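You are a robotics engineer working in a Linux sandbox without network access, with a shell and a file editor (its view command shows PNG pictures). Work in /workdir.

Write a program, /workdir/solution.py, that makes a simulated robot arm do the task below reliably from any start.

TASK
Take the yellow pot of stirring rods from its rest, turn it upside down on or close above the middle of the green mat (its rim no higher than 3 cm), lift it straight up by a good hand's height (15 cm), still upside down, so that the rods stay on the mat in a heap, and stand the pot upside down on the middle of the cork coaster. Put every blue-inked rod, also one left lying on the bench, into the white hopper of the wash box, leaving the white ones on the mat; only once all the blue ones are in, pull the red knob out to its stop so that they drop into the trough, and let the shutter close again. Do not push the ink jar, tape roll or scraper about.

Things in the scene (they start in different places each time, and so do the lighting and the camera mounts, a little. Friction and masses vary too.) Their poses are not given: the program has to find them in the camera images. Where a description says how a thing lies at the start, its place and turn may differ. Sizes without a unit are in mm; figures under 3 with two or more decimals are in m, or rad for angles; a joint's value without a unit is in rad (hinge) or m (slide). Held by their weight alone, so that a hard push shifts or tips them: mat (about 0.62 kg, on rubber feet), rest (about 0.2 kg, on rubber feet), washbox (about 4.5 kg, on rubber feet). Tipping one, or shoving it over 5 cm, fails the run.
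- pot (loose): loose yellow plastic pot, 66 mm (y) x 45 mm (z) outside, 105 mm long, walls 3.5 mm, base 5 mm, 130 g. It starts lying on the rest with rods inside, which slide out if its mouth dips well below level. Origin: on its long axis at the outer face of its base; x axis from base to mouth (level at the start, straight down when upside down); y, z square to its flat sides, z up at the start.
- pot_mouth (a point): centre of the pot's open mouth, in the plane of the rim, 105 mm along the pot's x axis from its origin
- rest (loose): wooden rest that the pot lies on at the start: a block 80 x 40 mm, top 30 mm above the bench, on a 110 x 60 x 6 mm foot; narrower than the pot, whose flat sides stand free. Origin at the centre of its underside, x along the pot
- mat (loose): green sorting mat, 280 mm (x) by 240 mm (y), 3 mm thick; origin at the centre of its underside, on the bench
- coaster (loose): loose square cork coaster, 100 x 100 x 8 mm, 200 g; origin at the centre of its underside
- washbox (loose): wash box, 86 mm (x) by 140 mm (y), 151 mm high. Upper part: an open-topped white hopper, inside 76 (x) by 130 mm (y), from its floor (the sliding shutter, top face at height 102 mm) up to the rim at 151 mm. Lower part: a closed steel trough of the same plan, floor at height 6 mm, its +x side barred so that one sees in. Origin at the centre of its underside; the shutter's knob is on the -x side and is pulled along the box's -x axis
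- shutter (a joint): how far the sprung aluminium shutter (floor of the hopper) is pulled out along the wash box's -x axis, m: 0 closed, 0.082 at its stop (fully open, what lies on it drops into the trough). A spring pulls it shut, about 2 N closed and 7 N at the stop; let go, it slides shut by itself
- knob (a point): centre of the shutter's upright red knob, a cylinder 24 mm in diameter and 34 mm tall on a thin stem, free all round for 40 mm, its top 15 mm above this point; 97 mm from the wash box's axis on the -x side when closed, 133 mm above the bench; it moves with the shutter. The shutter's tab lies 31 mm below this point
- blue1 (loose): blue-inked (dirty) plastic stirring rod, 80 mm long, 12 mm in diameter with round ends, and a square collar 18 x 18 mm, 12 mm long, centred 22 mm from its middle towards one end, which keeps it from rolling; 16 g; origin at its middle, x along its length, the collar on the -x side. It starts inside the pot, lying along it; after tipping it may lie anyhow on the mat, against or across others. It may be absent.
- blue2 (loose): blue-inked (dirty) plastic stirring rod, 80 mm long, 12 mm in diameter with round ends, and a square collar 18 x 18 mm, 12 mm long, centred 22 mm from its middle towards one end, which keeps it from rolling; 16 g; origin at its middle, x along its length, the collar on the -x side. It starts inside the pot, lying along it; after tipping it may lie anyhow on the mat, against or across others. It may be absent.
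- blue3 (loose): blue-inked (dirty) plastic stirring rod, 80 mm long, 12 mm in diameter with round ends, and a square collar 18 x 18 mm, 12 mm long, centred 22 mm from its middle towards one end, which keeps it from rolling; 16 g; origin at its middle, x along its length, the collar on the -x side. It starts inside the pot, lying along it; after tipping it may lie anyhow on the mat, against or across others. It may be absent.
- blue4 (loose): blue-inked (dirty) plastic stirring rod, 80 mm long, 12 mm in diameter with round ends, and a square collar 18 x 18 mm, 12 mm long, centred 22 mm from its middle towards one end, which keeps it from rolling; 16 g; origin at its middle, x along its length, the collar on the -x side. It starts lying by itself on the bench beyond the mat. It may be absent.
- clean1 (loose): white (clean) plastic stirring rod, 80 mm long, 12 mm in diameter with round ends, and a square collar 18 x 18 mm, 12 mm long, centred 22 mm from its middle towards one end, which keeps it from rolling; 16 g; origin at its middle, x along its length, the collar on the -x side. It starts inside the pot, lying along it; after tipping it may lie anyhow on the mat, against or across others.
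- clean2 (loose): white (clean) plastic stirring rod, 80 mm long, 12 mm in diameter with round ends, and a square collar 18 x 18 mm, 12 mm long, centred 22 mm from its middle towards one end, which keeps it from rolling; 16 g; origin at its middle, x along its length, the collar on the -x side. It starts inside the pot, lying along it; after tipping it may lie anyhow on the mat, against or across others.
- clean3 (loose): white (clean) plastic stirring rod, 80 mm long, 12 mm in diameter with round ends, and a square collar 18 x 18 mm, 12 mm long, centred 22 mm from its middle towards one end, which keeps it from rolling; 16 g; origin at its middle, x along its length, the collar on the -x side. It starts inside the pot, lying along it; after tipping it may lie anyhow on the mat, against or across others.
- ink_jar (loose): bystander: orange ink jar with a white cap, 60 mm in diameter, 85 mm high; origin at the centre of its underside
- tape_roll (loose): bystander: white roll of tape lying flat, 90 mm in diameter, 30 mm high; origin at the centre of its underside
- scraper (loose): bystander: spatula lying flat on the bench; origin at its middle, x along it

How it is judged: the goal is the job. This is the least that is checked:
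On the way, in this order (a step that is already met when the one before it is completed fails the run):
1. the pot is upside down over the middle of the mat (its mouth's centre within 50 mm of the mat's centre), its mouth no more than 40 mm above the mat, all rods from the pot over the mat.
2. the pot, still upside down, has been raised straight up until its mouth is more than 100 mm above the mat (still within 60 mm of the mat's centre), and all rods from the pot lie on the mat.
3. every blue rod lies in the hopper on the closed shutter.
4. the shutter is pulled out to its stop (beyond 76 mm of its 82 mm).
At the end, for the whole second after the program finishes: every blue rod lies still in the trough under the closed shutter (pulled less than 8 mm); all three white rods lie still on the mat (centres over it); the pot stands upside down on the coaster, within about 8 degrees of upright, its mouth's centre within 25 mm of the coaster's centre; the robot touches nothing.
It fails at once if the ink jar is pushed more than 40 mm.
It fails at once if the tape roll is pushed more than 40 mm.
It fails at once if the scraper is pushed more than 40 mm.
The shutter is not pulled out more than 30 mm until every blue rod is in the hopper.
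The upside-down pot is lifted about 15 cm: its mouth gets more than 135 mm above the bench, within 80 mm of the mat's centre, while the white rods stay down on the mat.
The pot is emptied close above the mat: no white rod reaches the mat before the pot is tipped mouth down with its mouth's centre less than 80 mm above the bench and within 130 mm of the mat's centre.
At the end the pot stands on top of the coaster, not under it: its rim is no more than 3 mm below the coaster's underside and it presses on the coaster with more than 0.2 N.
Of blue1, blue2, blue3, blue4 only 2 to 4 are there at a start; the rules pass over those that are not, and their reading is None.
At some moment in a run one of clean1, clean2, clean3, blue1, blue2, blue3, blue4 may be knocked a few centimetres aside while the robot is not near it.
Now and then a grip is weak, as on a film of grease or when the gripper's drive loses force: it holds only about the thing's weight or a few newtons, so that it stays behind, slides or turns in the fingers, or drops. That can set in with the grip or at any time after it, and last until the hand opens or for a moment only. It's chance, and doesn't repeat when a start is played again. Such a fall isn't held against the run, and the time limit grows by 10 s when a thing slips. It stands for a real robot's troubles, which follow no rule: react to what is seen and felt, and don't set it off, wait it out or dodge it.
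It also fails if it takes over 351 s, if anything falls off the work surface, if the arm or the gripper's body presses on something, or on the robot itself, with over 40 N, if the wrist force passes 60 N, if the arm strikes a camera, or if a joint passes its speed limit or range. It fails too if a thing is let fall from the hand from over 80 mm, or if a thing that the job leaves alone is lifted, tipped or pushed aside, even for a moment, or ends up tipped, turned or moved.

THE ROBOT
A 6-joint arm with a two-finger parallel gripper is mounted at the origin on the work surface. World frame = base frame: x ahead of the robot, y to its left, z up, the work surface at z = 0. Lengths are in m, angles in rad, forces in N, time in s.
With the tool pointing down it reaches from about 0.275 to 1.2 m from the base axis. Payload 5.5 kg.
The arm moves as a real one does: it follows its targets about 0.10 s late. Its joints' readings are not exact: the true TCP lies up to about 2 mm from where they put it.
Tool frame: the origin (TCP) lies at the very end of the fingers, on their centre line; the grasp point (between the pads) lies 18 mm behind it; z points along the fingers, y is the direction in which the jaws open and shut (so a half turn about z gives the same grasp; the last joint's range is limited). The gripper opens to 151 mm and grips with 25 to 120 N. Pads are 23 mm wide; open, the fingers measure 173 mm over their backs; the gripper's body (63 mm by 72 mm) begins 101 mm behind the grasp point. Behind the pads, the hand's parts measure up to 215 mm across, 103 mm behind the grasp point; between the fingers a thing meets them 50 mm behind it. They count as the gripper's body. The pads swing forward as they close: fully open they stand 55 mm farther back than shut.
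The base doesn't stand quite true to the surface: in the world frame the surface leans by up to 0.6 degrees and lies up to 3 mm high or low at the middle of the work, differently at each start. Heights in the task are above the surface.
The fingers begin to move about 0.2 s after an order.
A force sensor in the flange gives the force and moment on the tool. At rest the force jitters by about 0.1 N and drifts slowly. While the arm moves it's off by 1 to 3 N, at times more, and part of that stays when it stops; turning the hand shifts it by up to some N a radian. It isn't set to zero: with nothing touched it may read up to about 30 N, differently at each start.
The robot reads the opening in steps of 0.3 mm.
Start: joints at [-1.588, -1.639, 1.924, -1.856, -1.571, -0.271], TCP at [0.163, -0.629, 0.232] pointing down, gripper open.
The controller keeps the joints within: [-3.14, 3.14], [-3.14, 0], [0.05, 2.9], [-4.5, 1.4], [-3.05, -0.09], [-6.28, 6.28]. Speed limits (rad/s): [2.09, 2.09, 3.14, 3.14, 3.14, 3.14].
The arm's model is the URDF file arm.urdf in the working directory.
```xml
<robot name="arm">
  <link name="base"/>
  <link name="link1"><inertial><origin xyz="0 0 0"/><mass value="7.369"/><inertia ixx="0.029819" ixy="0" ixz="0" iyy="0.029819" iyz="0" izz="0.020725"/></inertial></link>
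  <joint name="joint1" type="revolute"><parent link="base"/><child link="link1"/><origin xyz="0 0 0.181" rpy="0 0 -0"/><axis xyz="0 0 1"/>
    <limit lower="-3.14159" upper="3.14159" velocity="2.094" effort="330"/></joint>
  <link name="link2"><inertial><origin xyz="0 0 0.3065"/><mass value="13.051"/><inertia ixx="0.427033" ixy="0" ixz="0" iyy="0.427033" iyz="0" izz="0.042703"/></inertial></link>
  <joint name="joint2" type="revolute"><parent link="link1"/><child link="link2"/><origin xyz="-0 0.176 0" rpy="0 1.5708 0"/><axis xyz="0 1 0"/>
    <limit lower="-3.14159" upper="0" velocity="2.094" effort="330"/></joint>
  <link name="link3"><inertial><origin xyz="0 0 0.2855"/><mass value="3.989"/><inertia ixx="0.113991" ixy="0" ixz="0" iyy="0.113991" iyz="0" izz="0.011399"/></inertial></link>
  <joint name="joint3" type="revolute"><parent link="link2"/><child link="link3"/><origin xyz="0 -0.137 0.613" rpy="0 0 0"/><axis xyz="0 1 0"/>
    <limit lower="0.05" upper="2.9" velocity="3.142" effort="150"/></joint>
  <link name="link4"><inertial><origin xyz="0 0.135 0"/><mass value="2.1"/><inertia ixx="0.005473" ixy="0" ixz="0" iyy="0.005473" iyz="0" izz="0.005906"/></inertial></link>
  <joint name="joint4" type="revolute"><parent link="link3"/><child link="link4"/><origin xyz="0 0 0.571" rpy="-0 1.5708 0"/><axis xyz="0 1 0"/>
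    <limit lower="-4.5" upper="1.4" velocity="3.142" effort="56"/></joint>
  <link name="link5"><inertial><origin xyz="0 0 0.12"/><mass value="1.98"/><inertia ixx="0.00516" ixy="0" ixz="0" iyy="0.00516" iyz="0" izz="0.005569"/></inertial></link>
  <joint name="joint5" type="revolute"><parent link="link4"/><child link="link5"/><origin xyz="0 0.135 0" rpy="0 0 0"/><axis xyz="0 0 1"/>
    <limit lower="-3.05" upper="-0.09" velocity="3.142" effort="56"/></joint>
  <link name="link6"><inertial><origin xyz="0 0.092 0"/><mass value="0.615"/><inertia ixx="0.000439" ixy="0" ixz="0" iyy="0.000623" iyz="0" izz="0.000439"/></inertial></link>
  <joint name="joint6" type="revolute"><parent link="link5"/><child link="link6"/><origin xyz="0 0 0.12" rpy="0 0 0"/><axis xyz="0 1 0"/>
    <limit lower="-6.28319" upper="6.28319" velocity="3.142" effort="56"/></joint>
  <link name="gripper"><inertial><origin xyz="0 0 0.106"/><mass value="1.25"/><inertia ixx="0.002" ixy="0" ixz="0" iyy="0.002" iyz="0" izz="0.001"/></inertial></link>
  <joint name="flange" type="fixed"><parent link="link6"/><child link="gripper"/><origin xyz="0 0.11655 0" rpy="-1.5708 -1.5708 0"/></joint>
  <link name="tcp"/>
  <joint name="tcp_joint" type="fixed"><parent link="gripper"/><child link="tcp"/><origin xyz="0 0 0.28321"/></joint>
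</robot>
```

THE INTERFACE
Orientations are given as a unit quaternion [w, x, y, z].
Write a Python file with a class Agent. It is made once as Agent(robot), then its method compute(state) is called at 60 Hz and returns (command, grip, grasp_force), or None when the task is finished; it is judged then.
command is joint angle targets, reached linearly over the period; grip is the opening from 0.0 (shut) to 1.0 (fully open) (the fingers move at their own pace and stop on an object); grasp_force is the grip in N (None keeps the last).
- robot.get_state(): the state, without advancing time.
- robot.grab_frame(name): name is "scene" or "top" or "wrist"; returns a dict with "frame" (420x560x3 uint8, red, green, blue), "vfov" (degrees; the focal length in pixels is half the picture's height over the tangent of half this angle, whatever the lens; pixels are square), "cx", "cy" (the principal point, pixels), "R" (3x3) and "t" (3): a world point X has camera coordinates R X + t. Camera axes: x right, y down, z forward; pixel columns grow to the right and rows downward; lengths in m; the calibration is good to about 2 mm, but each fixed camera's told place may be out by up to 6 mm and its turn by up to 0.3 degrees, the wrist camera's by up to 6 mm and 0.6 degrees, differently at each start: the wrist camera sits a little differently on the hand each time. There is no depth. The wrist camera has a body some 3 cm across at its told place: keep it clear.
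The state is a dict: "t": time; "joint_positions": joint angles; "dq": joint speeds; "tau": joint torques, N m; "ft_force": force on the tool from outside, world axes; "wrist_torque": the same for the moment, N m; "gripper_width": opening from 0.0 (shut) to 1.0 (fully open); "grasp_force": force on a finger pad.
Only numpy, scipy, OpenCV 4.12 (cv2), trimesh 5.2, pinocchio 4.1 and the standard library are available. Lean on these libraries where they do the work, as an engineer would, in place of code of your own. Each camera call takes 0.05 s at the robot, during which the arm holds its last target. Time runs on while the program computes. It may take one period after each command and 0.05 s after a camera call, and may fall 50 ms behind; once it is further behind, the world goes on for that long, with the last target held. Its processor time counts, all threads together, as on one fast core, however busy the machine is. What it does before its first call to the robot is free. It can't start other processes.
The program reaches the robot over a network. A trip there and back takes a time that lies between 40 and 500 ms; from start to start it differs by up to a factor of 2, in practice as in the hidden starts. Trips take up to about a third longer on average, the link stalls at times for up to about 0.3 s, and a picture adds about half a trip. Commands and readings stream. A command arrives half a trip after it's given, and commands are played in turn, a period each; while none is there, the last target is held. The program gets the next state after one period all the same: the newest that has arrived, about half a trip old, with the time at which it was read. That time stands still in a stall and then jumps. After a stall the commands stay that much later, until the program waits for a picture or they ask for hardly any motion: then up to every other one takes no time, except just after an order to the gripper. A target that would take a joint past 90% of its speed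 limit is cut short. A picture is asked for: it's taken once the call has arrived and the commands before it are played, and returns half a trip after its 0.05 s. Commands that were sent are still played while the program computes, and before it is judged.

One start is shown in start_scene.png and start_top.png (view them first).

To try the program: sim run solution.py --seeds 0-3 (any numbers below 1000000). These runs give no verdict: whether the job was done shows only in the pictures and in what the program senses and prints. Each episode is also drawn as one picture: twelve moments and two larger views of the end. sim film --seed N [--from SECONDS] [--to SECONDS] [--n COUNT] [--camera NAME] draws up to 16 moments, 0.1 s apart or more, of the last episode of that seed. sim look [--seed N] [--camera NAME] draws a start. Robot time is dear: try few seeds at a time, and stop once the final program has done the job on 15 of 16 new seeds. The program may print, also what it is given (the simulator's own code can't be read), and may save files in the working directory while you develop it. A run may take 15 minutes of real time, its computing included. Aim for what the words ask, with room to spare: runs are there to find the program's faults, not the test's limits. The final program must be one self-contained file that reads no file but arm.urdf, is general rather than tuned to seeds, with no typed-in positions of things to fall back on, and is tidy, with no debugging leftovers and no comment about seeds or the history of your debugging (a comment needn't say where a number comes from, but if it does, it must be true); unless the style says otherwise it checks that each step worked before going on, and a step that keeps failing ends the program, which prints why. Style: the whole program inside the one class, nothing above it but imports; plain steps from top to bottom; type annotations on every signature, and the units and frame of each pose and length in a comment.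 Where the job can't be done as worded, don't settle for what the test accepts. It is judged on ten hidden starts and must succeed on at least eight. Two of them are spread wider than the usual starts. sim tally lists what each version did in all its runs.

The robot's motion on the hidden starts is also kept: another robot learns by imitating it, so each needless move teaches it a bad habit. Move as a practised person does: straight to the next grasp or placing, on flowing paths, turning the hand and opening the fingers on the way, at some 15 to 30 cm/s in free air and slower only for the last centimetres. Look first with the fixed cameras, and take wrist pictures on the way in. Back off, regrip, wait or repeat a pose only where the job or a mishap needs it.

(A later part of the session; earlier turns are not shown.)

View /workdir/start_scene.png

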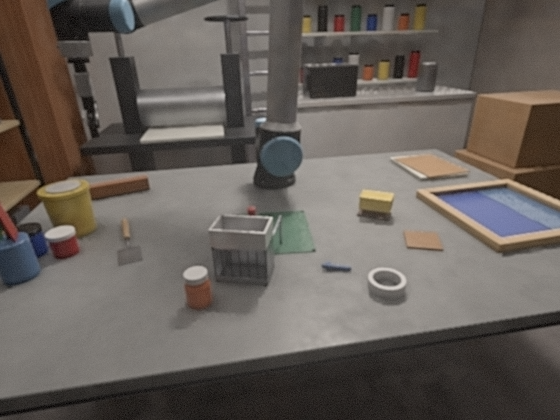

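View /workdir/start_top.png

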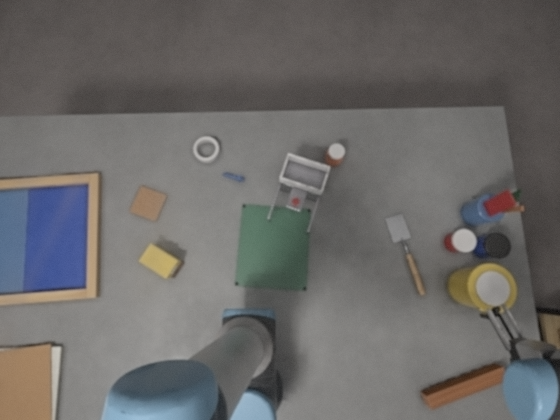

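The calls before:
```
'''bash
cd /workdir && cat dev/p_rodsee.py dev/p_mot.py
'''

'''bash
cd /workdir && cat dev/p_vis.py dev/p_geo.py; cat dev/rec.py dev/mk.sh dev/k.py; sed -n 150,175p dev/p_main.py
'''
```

```text
    # ------------------------------------------------------------------ seeing rods

    def floor_height(self, place: np.ndarray) -> Any:
        """World z (m) of the mat's top where a place is over the mat, else of the bench."""
        on_mat = self.inside_mat(place) > 0
        return self.bench_height(place) + on_mat * self.MAT[1, 2]

    def inside_mat(self, place: np.ndarray) -> Any:
        """How far (m) one or more places are inside the mat's edge, seen from above."""
        local = self.apply(np.linalg.inv(self.places["mat"]), place)
        return (self.MAT[1, :2] - np.abs(local[..., :2])).min(-1)

    def rod_colours(self, view: SimpleNamespace) -> dict[str, np.ndarray]:
        """For each colour of rod: 1 where a pixel has it, 0 if it may hide such a rod, else -1."""
        red, green, blue = cv2.split(view.rgb)
        value = view.hsv[..., 2]
        blueness = np.clip((blue - np.maximum(green, 1.15 * red)) / (value + 20) / 0.07 - 0.5, 0, 1)
        blueness = cv2.morphologyEx(blueness, cv2.MORPH_CLOSE, np.ones((5, 5)))  # fills highlights
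        # A white rod is less green than the mat round it, glare or not, or brighter than the bench.
        greenness = (green - (red + blue) / 2) / (value + 20)
        small = cv2.resize(greenness, None, fx=0.25, fy=0.25, interpolation=cv2.INTER_AREA)
        mat_greenness = cv2.resize(cv2.erode(cv2.dilate(small, np.ones((23, 23))), np.ones((25, 25))), value.shape[::-1])
        on_mat = np.clip(3 - 5 * greenness / np.maximum(mat_greenness, 0.01), 0, 1)
        bench = cv2.resize(cv2.medianBlur(np.uint8(value[::4, ::4]), 17), value.shape[::-1]) + np.float32(1)
        on_bench = np.clip(8 * value / bench - 8.8, 0, 1) * np.clip(3 - view.hsv[..., 1] / 0.08, 0, 1)
        whiteness = np.where(mat_greenness > 0.055, on_mat * np.clip(value / 20 - 3, 0, 1), on_bench)
        whiteness *= 1 - blueness
        seen = 1 - view.hidden
        other = 1 - np.minimum(blueness + whiteness, 1)
        return {"blue": np.float32(seen * (blueness - other)),
                "white": np.float32(seen * (whiteness - other))}

    def rod_guesses(self, view: SimpleNamespace, around: np.ndarray) -> np.ndarray:
        """Rough rods that lie flat near a place: the stripes in the view's layer of evidence."""
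        evidence, responses = np.ascontiguousarray(view.layers[..., 3]), []
        if cv2.erode(evidence, np.ones((3, 3))).clip(0).sum() < 60:
            return np.zeros((0, 2, 3))
        frames = [self.placement(around + 0.012 * self.UP, [0, 0, yaw]) for yaw in np.radians(np.arange(0, 180, 7.5))]
        cells = np.float32([[0, 0], [120, 0], [0, 120], [120, 120]])  # of a plan, 2.5 mm to a cell
        for frame in frames:
            pixels = self.project(view, self.apply(frame, np.c_[cells - 60, [0] * 4] * 0.0025))
            plan = cv2.warpPerspective(evidence, cv2.getPerspectiveTransform(np.float32(pixels), cells), (121, 121))
            responses.append(1.5 * cv2.blur(plan, (31, 3)) - 0.8 * cv2.blur(np.maximum(plan, 0), (31, 9)))
        responses = np.array(responses)
        highest = np.array([cv2.dilate(response, np.ones((3, 7))) for response in responses])
        highest[1:-1] = np.maximum(highest[1:-1], np.maximum(highest[2:], highest[:-2]))
        peaks = (responses == highest) & (responses > 0.15)
        guesses = [self.apply(frames[turn], np.array([column - 60, row - 60, 0]) * 0.0025)
                   + way * np.outer(self.ROD_ENDS, frames[turn][:3, 0])
                   for turn, row, column in np.argwhere(peaks)[np.argsort(-responses[peaks])[:60]]
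                   for way in (1, -1)]
        return np.reshape(guesses, (-1, 2, 3))

    def rod_points(self, rods: np.ndarray, along: np.ndarray) -> np.ndarray:
        """World points on the axes of rods, `along` (m) from their middles."""
        part = (along - self.ROD_ENDS[0]) / np.ptp(self.ROD_ENDS)
        return rods[..., :1, :] + part[:, None] * (rods[..., 1:, :] - rods[..., :1, :])

    def rod_match(self, view: SimpleNamespace, rods: np.ndarray) -> np.ndarray:
        """How well each rod fits a view whose `layers` are red, green, blue and the evidence."""
        shaft = np.array([-0.032, -0.009, -0.002, 0.005, 0.012, 0.019, 0.026, 0.033])
        caps = np.array([-0.8, 0.0, 0.8])
        # The outline: place along the axis, distance from the axis, and outward direction.
        along = np.r_[shaft, shaft, [0.034] * 3, [-0.034] * 3]
        angle = np.r_[[np.pi / 2] * 8, [-np.pi / 2] * 8, caps, caps + np.pi]
        axis = self.rod_points(rods, np.r_[along, -0.025, -0.019, -0.025, -0.019])
        angle = np.r_[angle, np.pi / 2, np.pi / 2, -np.pi / 2, -np.pi / 2]
        pixels = self.project(view, axis)
        scale = view.focal / ((axis - view.camera[:3, 3]) @ view.camera[:3, 2])
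        way = pixels[:, 7] - pixels[:, 0]
        angle = angle + np.arctan2(way[:, 1], way[:, 0])[:, None]
        outward = np.stack([np.cos(angle), np.sin(angle)], -1) * scale[..., None]
        radii = np.array([0.003, 0.0053, 0.0067, 0.0085])
        values = self.sample(view.layers, pixels[:, :, None] + outward[:, :, None] * radii[:, None])
        inside, outside = values[:, :-4, 0, 3], np.maximum(values[:, :-4, 3, 3], 0)
        contrast = np.linalg.norm(values[:, :-4, 1, :3] - values[:, :-4, 2, :3], axis=-1)
        edge = np.maximum(inside, 0) * contrast / (contrast + 40)
        collar = (values[:, -4:, 2, 3] + values[:, -4:, 3, 3]).mean(1) / 2
        return (0.5 * inside + np.minimum(inside, 0) + 1.5 * edge - 0.2 * outside).mean(1) + 0.12 * collar

    def rate_rods(self, views: Sequence[SimpleNamespace], rods: np.ndarray, floor: float | None,
                  taken: np.ndarray) -> tuple[np.ndarray, np.ndarray]:
        """Rods and their scores: for fitting the views, lying low and keeping out of `taken` rods.

        Without a `floor` (world z, m) their depth is still open, so their length may be off too.
        """
        ways = rods[:, 1:] - rods[:, :1]
        stretch = np.linalg.norm(ways, axis=2, keepdims=True) / np.ptp(self.ROD_ENDS)
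        if floor is None:
            return rods, self.rod_match(views[-1], rods) - 6 * (stretch.ravel() - 1) ** 2
        rods = rods.mean(1, keepdims=True) + ways / stretch * [[-0.5], [0.5]]
        raised = rods[..., 2] - floor - self.ROD_AT_REST
        scores = np.mean([self.rod_match(view, rods) for view in views], 0)
        scores -= np.maximum(2 * raised, -40 * raised).mean(1)
        if len(taken):
            along = np.linspace(-0.034, 0.034, 12)
            radii = np.where(np.abs(along + 0.022) < 0.003, 0.0085, 0.0055)
            apart = cdist(self.rod_points(rods, along).reshape(-1, 3), self.rod_points(taken, along).reshape(-1, 3))
            overlap = radii[:, None, None] + radii - apart.reshape(len(rods), 12, -1, 12)
            scores -= 40 * np.maximum(overlap.max((1, 2, 3)), 0)
        return rods, scores

    def refine_rods(self, views: Sequence[SimpleNamespace], rods: np.ndarray, floor: float | None,
                    taken: np.ndarray, steps: Sequence[float]) -> tuple[np.ndarray, np.ndarray]:
        """Improve each rod by random search with ever smaller `steps` (m); also give the scores."""
        random, eye, each = np.random.default_rng(0), views[-1].camera[:3, 3], np.arange(len(rods))
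        for step in steps:
            shifts = random.normal(size=(40, 1, 2, 3)) * (random.random((40, 1, 2, 3)) < 0.5) * step
            shifts[::3, :, 1], shifts[0] = shifts[::3, :, 0], 0
            sights = (eye - rods) / (eye - rods)[..., 2:] * (floor is not None)
            tries = rods + shifts * [1, 1, 0] + 3 * shifts[..., 2:] * sights
            tries, scores = self.rate_rods(views, tries.reshape(-1, 2, 3), floor, taken)
            best = scores.reshape(40, -1).argmax(0) * len(rods) + each
            rods, scores = tries[best], scores[best]
        return rods, scores

    def best_rod(self, views: Sequence[SimpleNamespace], guesses: np.ndarray, floor: float,
                 taken: np.ndarray) -> tuple[np.ndarray, float]:
        """The best rod to be made of some guesses: first in the last view, then in depth too."""
        rods, scores = self.refine_rods(views, guesses, None, taken, [0.003, 0.002, 0.0012])
        (rod,), _ = self.refine_rods(views, rods[[scores.argmax()]], None, taken, [0.002, 0.001, 0.0005, 0.0005])
        heights = np.dstack(np.meshgrid(*[np.arange(0, 0.032, 0.0025)] * 2)).reshape(-1, 2)
        rises, eye = floor + self.ROD_AT_REST + heights - rod[:, 2], views[-1].camera[:3, 3]
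        rods = rod + rises[..., None] * (eye - rod) / (eye - rod)[:, 2:]
        rods, scores = self.rate_rods(views, rods, floor, taken)
        starts = rods[[0, *np.argsort(-scores)[:2]]]
        rods, scores = self.refine_rods(views, starts, floor, taken, [0.0015, 0.001, 0.0007])
        rods, scores = self.refine_rods(views, rods[[scores.argmax()]], floor, taken, np.geomspace(0.001, 0.0003, 5))
        return rods[0], scores[0]

    def next_rod(self, views: Sequence[SimpleNamespace], colour: str, guesses: np.ndarray,
                 found: Sequence[SimpleNamespace]) -> SimpleNamespace | None:
        """The best rod among some guesses, if any is convincing; white on grey needs more proof."""
        if not len(guesses):
            return None
        middles = guesses.mean(1)
        doubts = 0.6 * (colour == "white") * (self.inside_mat(middles) < 0.008)
        scores = self.rod_match(views[-1], guesses) - doubts
        for _ in range(2):
            first = scores.argmax()
            if scores[first] < 0.2:
                break
            ends, score = self.best_rod(views, guesses[np.argsort(-scores)[:4]], self.floor_height(middles[first]),
                                        np.array([rod.ends for rod in found]))
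            if score - doubts[first] > 0.45:
                return SimpleNamespace(colour=colour, ends=ends, floor=self.floor_height(ends).max(), score=score)
            scores[np.linalg.norm(middles - middles[first], axis=1) < 0.02] = 0
        return None

    def find_rods(self, views: Sequence[SimpleNamespace], around: np.ndarray) -> list[SimpleNamespace]:
        """The rods near a place, from one or two wrist views between which they have not moved."""
        solids = [self.apply(self.places["box"], self.corners(part)) for part in self.WASH_BOX]
        solids += [self.apply(self.places[name], np.vstack([self.circle(radius, 0), self.circle(radius, height)]))
                   for name, radius, height in self.BYSTANDERS]
        found, colours = [], [self.rod_colours(view) for view in views]
        spent = [self.silhouette(view, solids) for view in views]  # pixels that are accounted for
        for colour, most in (("blue", 4), ("white", 3)):
            for view, evidence, mask in zip(views, colours, spent):
                view.layers = np.dstack([view.rgb, evidence[colour] * (1 - mask)])
            for _ in range(most):
                rod = self.next_rod(views, colour, self.rod_guesses(views[-1], around), found)
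                if rod is None:
                    break
                found.append(rod)
                centres, radii = self.rod_balls(rod.ends)
                for view, mask in zip(views, spent):
                    self.paint(view, mask, centres, radii + 0.001)
                    view.layers[mask > 0, 3] = 0
        rest = cv2.erode(np.uint8(views[-1].layers[..., 3] > 0.5), np.ones((5, 5)))[::4, ::4]
        self.clutter = self.unproject(views[-1], 4 * np.argwhere(rest)[:, ::-1], 0.012)
        self.clutter = self.clutter[self.inside_mat(self.clutter) > 0.005]
        return found

    def blue_patches(self, view: SimpleNamespace) -> list[SimpleNamespace]:
        """Sites at which a fixed camera sees what may be a blue rod outside the wash box."""
        box = self.silhouette(view, [self.apply(self.places["box"], self.corners(self.HOPPER))])
        sites = []
        for patch in self.patches(view, self.BLUE, 0.14, 0.008):
            place = self.on_bench(*patch.place)[:3, 3]
            pixel = np.int32(self.project(view, place))
            if (0.03 < patch.size[0] < 0.15 and 3e-4 < patch.area < 0.006 and not box[pixel[1], pixel[0]]
                    and self.inside_mat(place) > -0.33 and np.hypot(*patch.place) > self.ARM_ZONE):
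                sites.append(self.site(place, patch.yaw, self.inside_mat(place) > 0))
        return sites

    def site(self, place: np.ndarray, yaw: float, crowded: bool) -> SimpleNamespace:
        """A place on the mat or bench (m) where rods are expected, lying roughly along `yaw`."""
        return SimpleNamespace(place=np.r_[place[:2], self.floor_height(place)], yaw=yaw, crowded=crowded)

    def rod_balls(self, rod: np.ndarray) -> tuple[np.ndarray, np.ndarray]:
        """World centres and radii (m) of balls that fill a rod and its collar."""
        along = np.linspace(-0.034, 0.034, 18)
        return self.rod_points(rod, along), np.where(np.abs(along + 0.022) < 0.003, 0.0115, 0.006)

    # ------------------------------------------------------------------ moving

    def clearance(self, pose: np.ndarray, opening: float, joints: np.ndarray | None = None,
                  ignore: Sequence[str] = ()) -> float:
        """The least gap (m) between the things on the bench and the hand, its load and wrist."""
        centres, radii = self.finger_balls(opening)
        centres = self.apply(self.hand_placement(pose),
                             np.vstack([centres, self.HAND_BALLS[:, :3], self.load]))
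        radii = np.r_[radii, self.HAND_BALLS[:, 3], np.full(len(self.load), 0.006)]
        if joints is not None:
            self.tool_at(joints)
            centres = np.vstack([centres] + [self.data.oMi[k].translation for k in (4, 5, 6)])
            radii = np.r_[radii, [0.075] * 3]
        return float((self.distance_to_things(centres, ignore) - radii).min())

    def distance_to_things(self, points: np.ndarray, ignore: Sequence[str] = ()) -> np.ndarray:
        """Distance (m) of world points from the nearest thing that stands on the bench."""
        boxes = [("rest", self.REST), ("pot", self.pot_box)]
        boxes += [("box", part) for part in self.WASH_BOX]
        gaps = [self.box_distance(self.apply(np.linalg.inv(self.places[name]), points), box)
                for name, box in boxes if name not in ignore]
        for name, radius, height in self.BYSTANDERS:
            apart = points - self.places[name][:3, 3]
            side_view = np.stack([np.hypot(apart[..., 0], apart[..., 1]), apart[..., 2]], -1)
            gaps.append(self.box_distance(side_view, np.array([[-1, -1], [radius, height]])))
        return np.min(gaps, 0)

    def reach(self, poses: Sequence[np.ndarray]) -> list[np.ndarray] | None:
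        """The joint angles along a series of hand poses; None if one is out of reach."""
        path = [self.joints]
        for pose in poses:
            path.append(self.solve(pose, path[-1]))
            if path[-1] is None:
                return None
        return path[1:]

    @staticmethod
    def between(first: np.ndarray, last: np.ndarray, step: float = 0.02) -> np.ndarray:
        """Hand poses on the straight way after `first` up to `last`, about `step` (m) apart."""
        length = max(np.linalg.norm((last - first)[:3]), 0.15 * np.abs(last - first)[3:].max())
        return np.linspace(first, last, int(length / step) + 2)[1:]

    def route(self, start: np.ndarray, goal: np.ndarray, opening: float, room: float = 0.025,
              ignore: Sequence[str] = ()) -> Legs:
        """Legs from `start` to `goal` through free air: straight, or arched over what is between."""
        opening = max(opening, self.opening())
        wanted = min(room, *(0.9 * self.clearance(pose, opening, None, ignore)
                              for pose in (start, goal)))
        top = max(start[2], goal[2])
        for rise, part in ((None, 0), (0, 0.5), (0, 0.25), (0, 0), (0.04, 0.25), (0.04, 0), (0.1, 0)):
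            vias = []
            if rise is not None:
                vias = [np.r_[via[:2], top + rise, via[3:]] for via in
                        (start + part * (goal - start), goal + part * (start - goal))]
                if rise == 0:
                    vias = [vias[int(start[2] > goal[2])]]
            ends = [start, *vias, goal]
            if all(self.clearance(pose, opening, None, ignore) >= wanted
                   for first, last in zip(ends, ends[1:]) for pose in self.between(first, last, 0.03)):
                break
        return [(pose, self.FAST) for pose in ends[1:]]

    def travel(self, goal: np.ndarray, opening: float, then: Legs = ()) -> Step:
        """Leave what has been let go, and flow on to `goal` and beyond, changing the opening (m)."""
        out, self.way_out = self.way_out, []
        legs = self.route(out[-1][0] if out else self.pose, goal, opening)
        yield from self.move([*out, *legs, *then], opening=opening, after=len(out))

    def command(self, pose: np.ndarray) -> Step:
        """Order one hand pose for one period."""
        joints = self.solve(pose, self.joints, 0.08)
        self.require(joints is not None, "the arm cannot reach the next pose")
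        self.joints, self.pose = joints, pose
        yield

    def move(self, legs: Legs, blend: float = 0.4, opening: float | None = None,
             after: int = 0) -> Step:
        """Flow through hand poses, each reached at its speed (m/s), with corners rounded.

        `blend` (s) is the time taken to change speed. The fingers go to `opening` (m) `after`
        some number of legs. Raises Slip, after braking, if the thing carried is lost on the way.
        """
        poses, times, joints = [self.pose], [0.0], self.joints
        starts = []
        for goal, speed in legs:
            starts.append(times[-1])
            for pose in self.between(poses[-1], goal):
                last, joints = joints, self.solve(pose, joints, 0.08)
                self.require(joints is not None, "the arm cannot reach the next pose")
                change = pose - poses[-1]
                times.append(times[-1] + max(np.linalg.norm(change[:3]) / speed, 1e-4,
                                             np.abs(change[3:]).max() / self.TURN_SPEED,
                                             np.max(np.abs(joints - last) / self.JOINT_SPEED)))
                poses.append(pose)
        window = np.hanning(int(blend * self.RATE) + 2)[1:-1]
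        ticks = np.arange(1 - len(window), times[-1] * self.RATE + len(window)) / self.RATE
        path = np.column_stack([np.interp(ticks, times, axis) for axis in np.transpose(poses)])
        tick, lost = 0, False
        while tick + len(window) <= len(path):
            yield from self.command(window @ path[tick:tick + len(window)] / window.sum())
            tick += 1
            if opening is not None and tick > starts[after] * self.RATE:
                self.grip = opening
            if not lost and self.has_slipped():
                self.lost_at = self.tool_at(self.state["joint_positions"])[:3, 3]
                lost, path = True, path[:tick + len(window)]
                path = np.pad(path, ((0, len(window)), (0, 0)), "edge")
        if lost:
            raise self.Slip

    def has_slipped(self) -> bool:
        """Whether the fingers have closed in on the place of the thing they carried."""
        if self.held_width is None:
            return False
        return self.opening() < (0.005 if self.held_width < 0.03 else self.held_width - 0.007)

    def wait(self, seconds: float) -> Step:
        """Hold still."""
        for _ in range(round(seconds * self.RATE)):
            yield

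    def creep(self, goal: np.ndarray, seconds: float, against: np.ndarray, limit: float) -> Step:
        """Go slowly to a hand pose, feeling for a force along the unit vector `against`.

        If that rises by `limit` (N), return to just before where it began and give True.
        """
        path = np.linspace(self.pose, goal, int(seconds * self.RATE) + 2)
        sent, forces = [self.joints], []
        for pose in path[1:]:
            yield from self.command(pose)
            sent.append(self.joints)
            forces.append(self.state["ft_force"] @ against)
            if forces[-1] - np.median(forces[-20:]) > limit:
                reached = np.abs(sent - self.state["joint_positions"]).sum(1).argmin()
                yield from self.command(path[0] + (reached - 5) * (path[1] - path[0]))
                return True
        return False

    def close_fingers(self, force: float, down_to: float = 0.0) -> Step:
        """Grip with some force (N), closing at most `down_to` (m); give the opening reached (m)."""
        self.grip, self.force = down_to, force
        start, openings = self.opening(), []
        for _ in range(3 * self.RATE):
            yield
            openings.append(self.opening())
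            stopped = len(openings) > 6 and np.ptp(openings[-6:]) < 0.0004
            if stopped and (openings[-1] < start - 0.002 or self.state["grasp_force"] > force / 2):
                break
        return self.opening()

    def open_fingers(self, opening: float) -> Step:
        """Let go, and wait until the fingers are nearly at some opening (m)."""
        self.grip, self.held_width, self.load = opening, None, np.zeros((0, 3))
        halfway = (self.opening() + opening) / 2
        for _ in range(2 * self.RATE):
            yield
            if self.opening() >= halfway:
                return
```

```text
    # ------------------------------------------------------------------ pictures

    def look(self, camera: str) -> SimpleNamespace:
        """Take a view, with the camera's told placement corrected as far as is known."""
        shot = self.robot.grab_frame(camera)
        told = np.eye(4)
        told[:3, :3], told[:3, 3] = shot["R"].T, -shot["R"].T @ shot["t"]
        rgb = cv2.GaussianBlur(shot["frame"].astype(np.float32), (0, 0), 0.7)
        view = SimpleNamespace(
            rgb=rgb, hsv=cv2.cvtColor(rgb, cv2.COLOR_RGB2HSV),
            hidden=np.zeros(rgb.shape[:2], np.uint8), told=told,
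            camera=told @ self.camera_error[camera], centre=np.array([shot["cx"], shot["cy"]]),
            focal=len(rgb) / 2 / np.tan(np.radians(shot["vfov"]) / 2))
        if camera == "wrist":
            tool = view.tool = told @ np.linalg.inv(self.mount)
            centres, radii = self.finger_balls(self.opening())
            self.paint(view, view.hidden, self.apply(tool, centres), radii + 0.0015)
            body_edge = self.project(view, self.apply(tool, self.FINGER_EDGES[-1, 0]))
            view.hidden[int(body_edge[1]) - 2:] = 1
        return view

    def glance(self) -> Step:
        """Take a wrist view once the arm has caught up with its last target."""
        yield from self.wait(0.1)
        return self.look("wrist")

    def silhouette(self, view: SimpleNamespace, solids: Sequence[np.ndarray]) -> np.ndarray:
        """A mask of the pixels covered by convex solids, each given by its world points (m)."""
        mask = np.zeros_like(view.hidden)
        for points in solids:
            cv2.fillConvexPoly(mask, cv2.convexHull(np.int32(self.project(view, points))), 1)
        return mask

    def paint(self, view: SimpleNamespace, mask: np.ndarray, centres: np.ndarray,
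              radii: np.ndarray | float) -> None:
        """Mark in `mask` the pixels covered by balls with world centres and radii (m)."""
        sizes = view.focal * radii / np.maximum((centres - view.camera[:3, 3]) @ view.camera[:3, 2], 0.01)
        for pixel, size in zip(self.project(view, centres), sizes):
            cv2.circle(mask, np.int32(16 * pixel).tolist(), int(16 * size), 1, -1, shift=4)

    @staticmethod
    def project(view: SimpleNamespace, points: np.ndarray) -> np.ndarray:
        """The pixels at which world points (m) appear."""
        seen = (points - view.camera[:3, 3]) @ view.camera[:3, :3]
        return view.focal * seen[..., :2] / np.maximum(seen[..., 2:], 0.01) + view.centre

    def unproject(self, view: SimpleNamespace, pixels: np.ndarray, height: float) -> np.ndarray:
        """The world points (m) seen at some pixels, if they lie `height` (m) above the bench."""
        rays = np.c_[(pixels - view.centre) / view.focal, np.ones(len(pixels))]
        rays, eye = rays @ view.camera[:3, :3].T, view.camera[:3, 3]
        drop = self.bench_height(eye) + height - eye[2]
        return eye + rays * (drop / (rays[:, 2] - rays[:, :2] @ self.bench[:2]))[:, None]

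    @staticmethod
    def sample(image: np.ndarray, pixels: np.ndarray, outside: float = 0.0) -> np.ndarray:
        """An image's values at an array of pixels with at least two axes before the last."""
        grid = pixels.reshape(len(pixels), -1, 2).astype(np.float32)
        values = cv2.remap(image, grid, None, cv2.INTER_LINEAR, borderValue=[outside] * 4)
        return values.reshape(pixels.shape[:-1] + image.shape[2:])

    @staticmethod
    def tint(view: SimpleNamespace, colour: tuple[int, int]) -> np.ndarray:
        """An image of how saturated (0 to 1) each pixel is, zero where its hue is another."""
        hue, saturation, value = cv2.split(view.hsv)
        off = np.abs((hue - colour[0] + 180) % 360 - 180)
        return np.clip(3 - 2 * off / colour[1], 0, 1) * saturation * value / (value + 12)

    def patches(self, view: SimpleNamespace, colour: tuple[int, int], least: float,
                height: float) -> list[SimpleNamespace]:
        """Patches with at least some tint, as rectangles `height` (m) above the bench."""
        mask = (self.tint(view, colour) > least).astype(np.uint8)
        found = []
        for contour in cv2.findContours(mask, cv2.RETR_EXTERNAL, cv2.CHAIN_APPROX_NONE)[0]:
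            if len(contour) >= 6:
                points = self.unproject(view, contour[:, 0], height)[:, :2].astype(np.float32)
                place, size, degrees = cv2.minAreaRect(points)
                found.append(SimpleNamespace(
                    place=np.array(place), size=np.sort(size)[::-1], area=cv2.contourArea(points),
                    yaw=np.radians(degrees + (90 if size[0] < size[1] else 0))))
        return found

    def best_patch(self, view: SimpleNamespace, colour: tuple[int, int], least: float,
                   height: float, size: Sequence[float], name: str) -> SimpleNamespace:
        """The patch most like a filled rectangle of some length and width (m)."""
        patches = self.patches(view, colour, least, height)
        misfits = [np.abs(patch.size / size - 1).sum() + abs(patch.area / np.prod(size) - 1)
                   for patch in patches]
        self.require(min(misfits, default=np.inf) < 1.2, f"the {name} is not to be seen")
        return patches[int(np.argmin(misfits))]

    def fit(self, view: SimpleNamespace, image: np.ndarray, points: np.ndarray, guess: np.ndarray,
            spread: Sequence[float], reach: int, edges: np.ndarray | None = None,
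            ) -> tuple[np.ndarray, float]:
        """Fit a rigid model to the edges of something that is bright in `image`.

        `points` (m) are in the model's frame, `guess` is its placement, and `spread` is how far
        it may be out along and about its own axes (m, rad). `edges` are pairs of point numbers,
        clockwise round the bright side; without them the model's outline is used. Edges are
        sought within `reach` pixels. Returns the placement and the share of the edges found.
        """
        def placed(shift: np.ndarray) -> np.ndarray:
            return guess @ self.placement(*(shift * spread).reshape(2, 3))

        def errors(shift: np.ndarray) -> np.ndarray:
            apart = self.project(view, self.apply(placed(shift), marks)) - found
            return (apart * outward).sum(1)

        def costs(shift: np.ndarray) -> np.ndarray:
            off = errors(shift)
            return np.r_[off / np.hypot(off, 0.15 * span + 0.2), 0.5 * shift]

        image = np.where(view.hidden, np.nan, image).astype(np.float32)
        shift, share = np.zeros(6), 0.0
        for span in (reach, reach // 2 + 2, 4, 3, 2):
            pixels = self.project(view, self.apply(placed(shift), points))
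            hull = cv2.convexHull(pixels.astype(np.float32), returnPoints=False)[:, 0]
            pairs = np.c_[hull, np.roll(hull, -1)] if edges is None else edges
            along = pixels[pairs[:, 1]] - pixels[pairs[:, 0]]
            lengths = np.linalg.norm(along, axis=1) + 1e-9
            counts = np.clip(lengths // 3, 2, 14).astype(int)
            marks = np.vstack([np.linspace(*points[pair], 2 * count + 1)[1::2]
                               for pair, count in zip(pairs, counts)])
            outward = np.repeat(along[:, ::-1] * [1, -1] / lengths[:, None], counts, axis=0)
            start = self.project(view, self.apply(placed(shift), marks))
            steps = np.arange(-span - 2, span + 2.1, 0.25)
            lines = start[:, None] + steps[:, None] * outward[:, None]
            values = self.sample(image, lines, np.nan)
            falls = np.nan_to_num(values[:, :-16] - values[:, 16:])
            least = max(0.35 * np.percentile(falls.max(1), 85), 0.03)
            if span <= 3:  # colour is blurred in the pictures, so finish on the sharper contrast
                rgb = self.sample(view.rgb, lines)
                falls = (falls > least) * np.linalg.norm(rgb[:, 5:-11] - rgb[:, 11:-5], axis=2)
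            found = start + steps[8:-8][falls.argmax(1), None] * outward
            clear = falls.max(1) > least
            visible = np.isfinite(values[:, len(steps) // 2])
            marks, found, outward = marks[clear], found[clear], outward[clear]
            shift = least_squares(costs, shift, method="lm", ftol=1e-3).x
            share = np.sum(np.abs(errors(shift)) < 1.0) / max(visible.sum(), 12)
        return placed(shift), share

    def calibrate_wrist_camera(self) -> None:
        """Find how the wrist camera sits on the hand from where it sees the open fingers."""
        view, tool = self.look("wrist"), self.hand_placement(self.pose)
        self.mount = np.linalg.inv(tool) @ view.told
        view.hidden[:] = 0
        edges = np.vstack([self.FINGER_EDGES, self.FINGER_EDGES[:, ::-1] * [1, -1, 1]])
        points = self.apply(np.linalg.inv(view.camera) @ tool, edges.reshape(-1, 3))
        darkness = 1 - np.minimum(view.hsv[..., 2], 150) / 150
        pairs = np.arange(len(points)).reshape(-1, 2)
        shifts = [self.placement([x, y, 0]) for x in (-0.004, 0, 0.004) for y in (-0.003, 0.003)]
        fits = [self.fit(view, darkness, points, view.camera @ shift, [0.005] * 3 + [0.008] * 3,
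                         12, pairs) for shift in shifts]
        seen, share = fits[int(np.argmax([share for _, share in fits]))]
        self.require(share > 0.6, "the wrist camera does not see the fingers")
        self.camera_error["wrist"] = self.error_by_fingers = np.linalg.inv(seen) @ view.camera

    # ------------------------------------------------------------------ geometry

    @staticmethod
    def placement(place: Sequence[float], turn: Sequence[float] = (0, 0, 0)) -> np.ndarray:
        """The placement with its origin at `place` (m), turned by the rotation vector `turn`."""
        matrix = np.eye(4)
        matrix[:3, :3] = pin.exp3(np.array(turn, float))
        matrix[:3, 3] = place
        return matrix

    @staticmethod
    def apply(placement: np.ndarray, points: np.ndarray) -> np.ndarray:
        """Points (m) given in a placement's own frame, in its parent frame."""
        return points @ placement[:3, :3].T + placement[:3, 3]

    @staticmethod
    def heading(yaw: float) -> np.ndarray:
        """The level unit vector at `yaw`."""
        return np.array([np.cos(yaw), np.sin(yaw), 0.0])

    @staticmethod
    def yaw_of(direction: np.ndarray) -> float:
        """The yaw of a direction."""
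        return float(np.arctan2(direction[1], direction[0]))

    @staticmethod
    def nearest_angle(angle: Any, near: float, period: float = 2 * np.pi) -> Any:
        """`angle` plus the number of periods that brings it nearest to `near`."""
        return near + (angle - near + period / 2) % period - period / 2

    @staticmethod
    def corners(box: np.ndarray) -> np.ndarray:
        """The eight corners of a box."""
        return np.stack(np.meshgrid(*box.T), -1).reshape(-1, 3)

    @staticmethod
    def circle(radius: float, height: float, count: int = 16) -> np.ndarray:
        """Points on a level circle round the z axis (m)."""
        angles = np.arange(count) * 2 * np.pi / count
        return np.c_[radius * np.cos(angles), radius * np.sin(angles), np.full(count, height)]

    @staticmethod
    def box_distance(points: np.ndarray, box: np.ndarray) -> np.ndarray:
        """Distance (m) of points from a box in the same frame, negative inside it."""
        out = np.maximum(box[0] - points, points - box[1])
        return np.linalg.norm(np.maximum(out, 0), axis=-1) + np.minimum(out.max(-1), 0)

    def bench_height(self, place: np.ndarray) -> Any:
        """World z (m) of the bench under one or more places."""
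        return place[..., :2] @ self.bench[:2] + self.bench[2]

    def on_bench(self, x: float, y: float, yaw: float = 0.0) -> np.ndarray:
        """The placement of a thing that stands on the bench at x, y (m)."""
        return self.placement([x, y, self.bench_height(np.array([x, y]))], [0, 0, yaw])

    def hand_placement(self, pose: np.ndarray) -> np.ndarray:
        """The tool frame's placement at a hand pose."""
        ahead, lean = self.heading(pose[3]), pose[4]
        matrix = np.eye(4)
        matrix[:3, 0] = -np.cos(lean) * ahead - np.sin(lean) * self.UP
        matrix[:3, 1] = [-ahead[1], ahead[0], 0.0]
        matrix[:3, 2] = np.sin(lean) * ahead - np.cos(lean) * self.UP
        matrix[:3, 3] = pose[:3]
        return matrix

    def hand_pose(self, point: np.ndarray, place: np.ndarray, yaw: float, lean: float) -> np.ndarray:
        """The hand pose that puts `point` (m, tool frame) at `place` (m, world frame)."""
        pose = np.array([0.0, 0.0, 0.0, yaw, lean])
        pose[:3] = place - self.apply(self.hand_placement(pose), point)
        return pose

    def shifted(self, pose: np.ndarray, up: float = 0.0, back: float = 0.0) -> np.ndarray:
        """A hand pose raised by `up` and drawn back along the fingers by `back` (m)."""
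        return pose + np.r_[up * self.UP - back * self.hand_placement(pose)[:3, 2], 0.0, 0.0]

    def setback(self, opening: float) -> float:
        """How far (m) the fingertips stand behind the TCP at an opening (m)."""
        return self.LINK - np.sqrt(self.LINK ** 2 - opening ** 2 / 4)

    def opening(self) -> float:
        """The measured distance (m) between the pads."""
        return self.state["gripper_width"] * self.FULL_OPENING

    def finger_balls(self, opening: float) -> tuple[np.ndarray, np.ndarray]:
        """Centres (m, tool frame) and radii of balls that fill the fingers and their links."""
        side, back = opening / 2, self.setback(opening)
        parts = [  # first centre, last centre, radius
            ([0.006, side + 0.0055, -back - 0.005], [0.006, side + 0.0055, -back - 0.036], 0.006),
            ([0.007, side + 0.0135, -back - 0.042], [0.007, 0.0135, -0.122], 0.006),
            ([0.013, side + 0.022, -back - 0.066], [0.013, 0.022, -0.145], 0.011)]
        centres = np.vstack([np.linspace(first, last, 14) for first, last, _ in parts])
        radii = np.repeat([radius for _, _, radius in parts], 14)
        mirrors = [[1, 1, 1], [1, -1, 1], [-1, 1, 1], [-1, -1, 1]]
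        return np.vstack([centres * mirror for mirror in mirrors]), np.tile(radii, 4)

    def tool_at(self, joints: np.ndarray) -> np.ndarray:
        """The tool frame's placement at some joint angles."""
        pin.framesForwardKinematics(self.model, self.data, joints)
        return self.data.oMf[self.tcp].homogeneous

    def solve(self, pose: np.ndarray, joints: np.ndarray, slack: float = 0.0) -> np.ndarray | None:
        """The joint angles near `joints` for a hand pose; None if `slack` (rad) out of range."""
        goal = pin.SE3(self.hand_placement(pose))
        for _ in range(40):
            error = pin.log6(pin.SE3(self.tool_at(joints)).actInv(goal)).vector
            if np.abs(error).max() < 1e-5:
                beyond = np.maximum(self.JOINT_LOW - joints, joints - self.JOINT_HIGH).max()
                return joints if beyond < slack else None
            step = np.linalg.solve(
                pin.computeFrameJacobian(self.model, self.data, joints, self.tcp), error)
            joints = joints + step * min(1.0, 0.4 / np.abs(step).max())
        return None


import pickle as _pk, time as _tm, inspect as _in
_Base=Agent
class Agent(_Base):
    def __init__(s,robot):
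        s.out=open(f'data/r_{_tm.time():.0f}_{__import__("secrets").token_hex(2)}.pkl','wb'); print(s.out.name)
        class R:
            def grab_frame(_,n):
                f=robot.grab_frame(n); fr=_in.currentframe().f_back.f_back
                if fr.f_code.co_name=='glance': fr=fr.f_back
                g=dict(f,name=n,tag=fr.f_code.co_name,q=s.joints.copy(),p=s.pose.copy(),st=s.state,
                    ctx={k:getattr(s,k) for k in 'places bench camera_error pot_in_hand pot_box mount rod_in_hand load held_width'.split()})
                _pk.dump(('f',g),s.out); return f
        _Base.__init__(s,R())
    def compute(s,st):
        r=_Base.compute(s,st)
        g=s.steps; names=[]
        while g is not None and g.gi_frame is not None: names.append(g.gi_code.co_name); g=g.gi_yieldfrom
        _pk.dump(('s',st,s.joints,s.grip,s.pose,names),s.out); s.out.flush()
        return r
    def say(s,*a): print(f"{s.state['t']:.1f}",*a)
    def measure_pot_in_hand(s):
        yield from _Base.measure_pot_in_hand(s); H=s.pot_in_hand; s.say('inhand',np.degrees(s.level_lean()).round(1),(H[:3,3]*1e3).round(1),'yaw',np.degrees(s.pose[3]).round(),'bench',np.degrees(s.bench[:2]).round(2),(s.places['mat'][2,3]*1e3).round(1),len(s.sightings))
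    def creep(s,goal,*a,**k):
        r=yield from _Base.creep(s,goal,*a,**k)
        if r: s.say('creep hit, left',((goal-s.pose)*[1e3,1e3,1e3,57.3,57.3]).round(1))
        return r
    def find_rods(s,v,c):
        r=_Base.find_rods(s,v,c); s.say('rods',len(v),' '.join(f"{x.colour[0]}{x.score:.1f}[{(x.ends[0,2]-x.floor)*1e3:.0f},{(x.ends[1,2]-x.floor)*1e3:.0f}]" for x in r),'clutter',len(s.clutter)); return r
    def pick_up(s,g):
        al=(g.pose[:2]-s.rod_points(g.rod.ends,np.zeros(1))[0,:2])@(g.rod.ends[1]-g.rod.ends[0])[:2]/.056
        s.say(f"pick {g.rod.colour} cost {g.cost:.1f} along {al*1e3:.0f} open {g.opening*1e3:.0f} tip {(g.pose[2]-g.rod.floor)*1e3:.1f} margin {g.margin*1e3:.1f} slide {g.entry is not None}")
        yield from _Base.pick_up(s,g); s.say('  width',round(s.held_width*1e3,1))
    def measure_rod_in_hand(s,v):
        a=s.load[:,2].max(); _Base.measure_rod_in_hand(s,v); d=s.load[:,2].max()-a
        if d>1e-4: s.say('  rod hangs lower',round(d*1e3))
    def measure_wash_box(s,v):
        a=s.places['box']; _Base.measure_wash_box(s,v); d=np.linalg.inv(a)@s.places['box']; s.say('box shift',(d[:3,3]*1e3).round(1),np.degrees(d[1,0]).round(1))
cd /workdir; cat dev/p_head.py dev/p_main.py dev/p_pot.py $(ls dev/p_rods.py dev/p_shut.py dev/p_rodsee.py 2>/dev/null) dev/p_mot.py dev/p_vis.py dev/p_geo.py | sed -e :a -e '/^\n*$/{$d;N;ba' -e '}' > solution.py; cat solution.py dev/rec.py $1 > dev/run.py
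import pinocchio as pin, numpy as np, pickle, glob, cv2
np.set_printoptions(precision=4,suppress=True)
m=pin.buildModelFromUrdf('arm.urdf'); d=m.createData(); fid=m.getFrameId('tcp')
def fk(q):
    pin.framesForwardKinematics(m,d,np.array(q)); return d.oMf[fid].homogeneous.copy()
def load(fn):
    S=[];F=[]
    with open(fn,'rb') as f:
        try:
            while True:
                r=pickle.load(f)
                (S.append(r[1:]) if r[0]=='s' else F.append(r[1]))
        except Exception: pass
    return S,F
def sheet(ims,n=3,out='m.png',rgb=True):
    ims=list(ims)
    while len(ims)%n: ims.append(ims[0]*0)
    im=np.vstack([np.hstack(ims[i:i+n]) for i in range(0,len(ims),n)])
    cv2.imwrite(out,im[:,:,::-1] if rgb else im)
def draw(a,v,sets,img=None,k=3,crop=None):
    im=v.rgb.astype(np.uint8) if img is None else np.repeat((np.clip(img,0,1)*255).astype(np.uint8)[...,None],3,2)
    im=cv2.resize(im,None,fx=k,fy=k,interpolation=cv2.INTER_CUBIC)
    for P in sets:
        h=cv2.convexHull((((a.project(v,P)+.5)*k-.5)*16).astype(np.int32)); cv2.polylines(im,[h],True,(255,0,0),1,cv2.LINE_AA,4)
    return im if crop is None else im[crop[1]*k:crop[3]*k,crop[0]*k:crop[2]*k]
        self.sight_mat_dots(view)
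        error = self.placement(self.overview.camera[:3, :3].T @ (self.places["mat"] - rough)[:3, 3])
        self.camera_error["top"], self.overview.camera = error, self.overview.camera @ error
        self.find_things(self.overview)
        self.rod_sites = self.blue_patches(self.overview)

    def sight_mat_dots(self, view: SimpleNamespace) -> None:
        """Add the mat's corner dots in a wrist view to those seen before, and adjust to them all."""
        count = len(self.sightings)
        for dot in self.MAT_DOT * np.array([[1, 1, 1], [1, -1, 1], [-1, 1, 1], [-1, -1, 1]]):
            rim = self.project(view, self.apply(self.places["mat"], dot + self.circle(0.0055, 0)))
            low, high = np.int32(rim.min(0)) - 7, np.int32(rim.max(0)) + 9
            window = np.s_[low[1]:high[1], low[0]:high[0]]
            if low.min() < 0 or np.any(high > view.hidden.shape[::-1]) or view.hidden[window].any():
                continue
            value = view.hsv[window][..., 2]
            dark = np.uint8(value < (np.percentile(value, 4) + np.percentile(value, 50)) / 2)
            _, _, stats, centres = cv2.connectedComponentsWithStats(dark)
            for (_, _, width, height, area), centre in zip(stats[1:], centres[1:]):
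                if (0.7 < area / cv2.contourArea(np.float32(rim)) < 1.5
                        and np.abs([width, height] - np.ptp(rim, axis=0)).max() < 3):
                    self.sightings.append(SimpleNamespace(
                        told=view.told, focal=view.focal, centre=view.centre, dot=dot,
                        pixel=centre + low))
        if len(self.sightings) > count:
            self.adjust_mat_and_camera()
```

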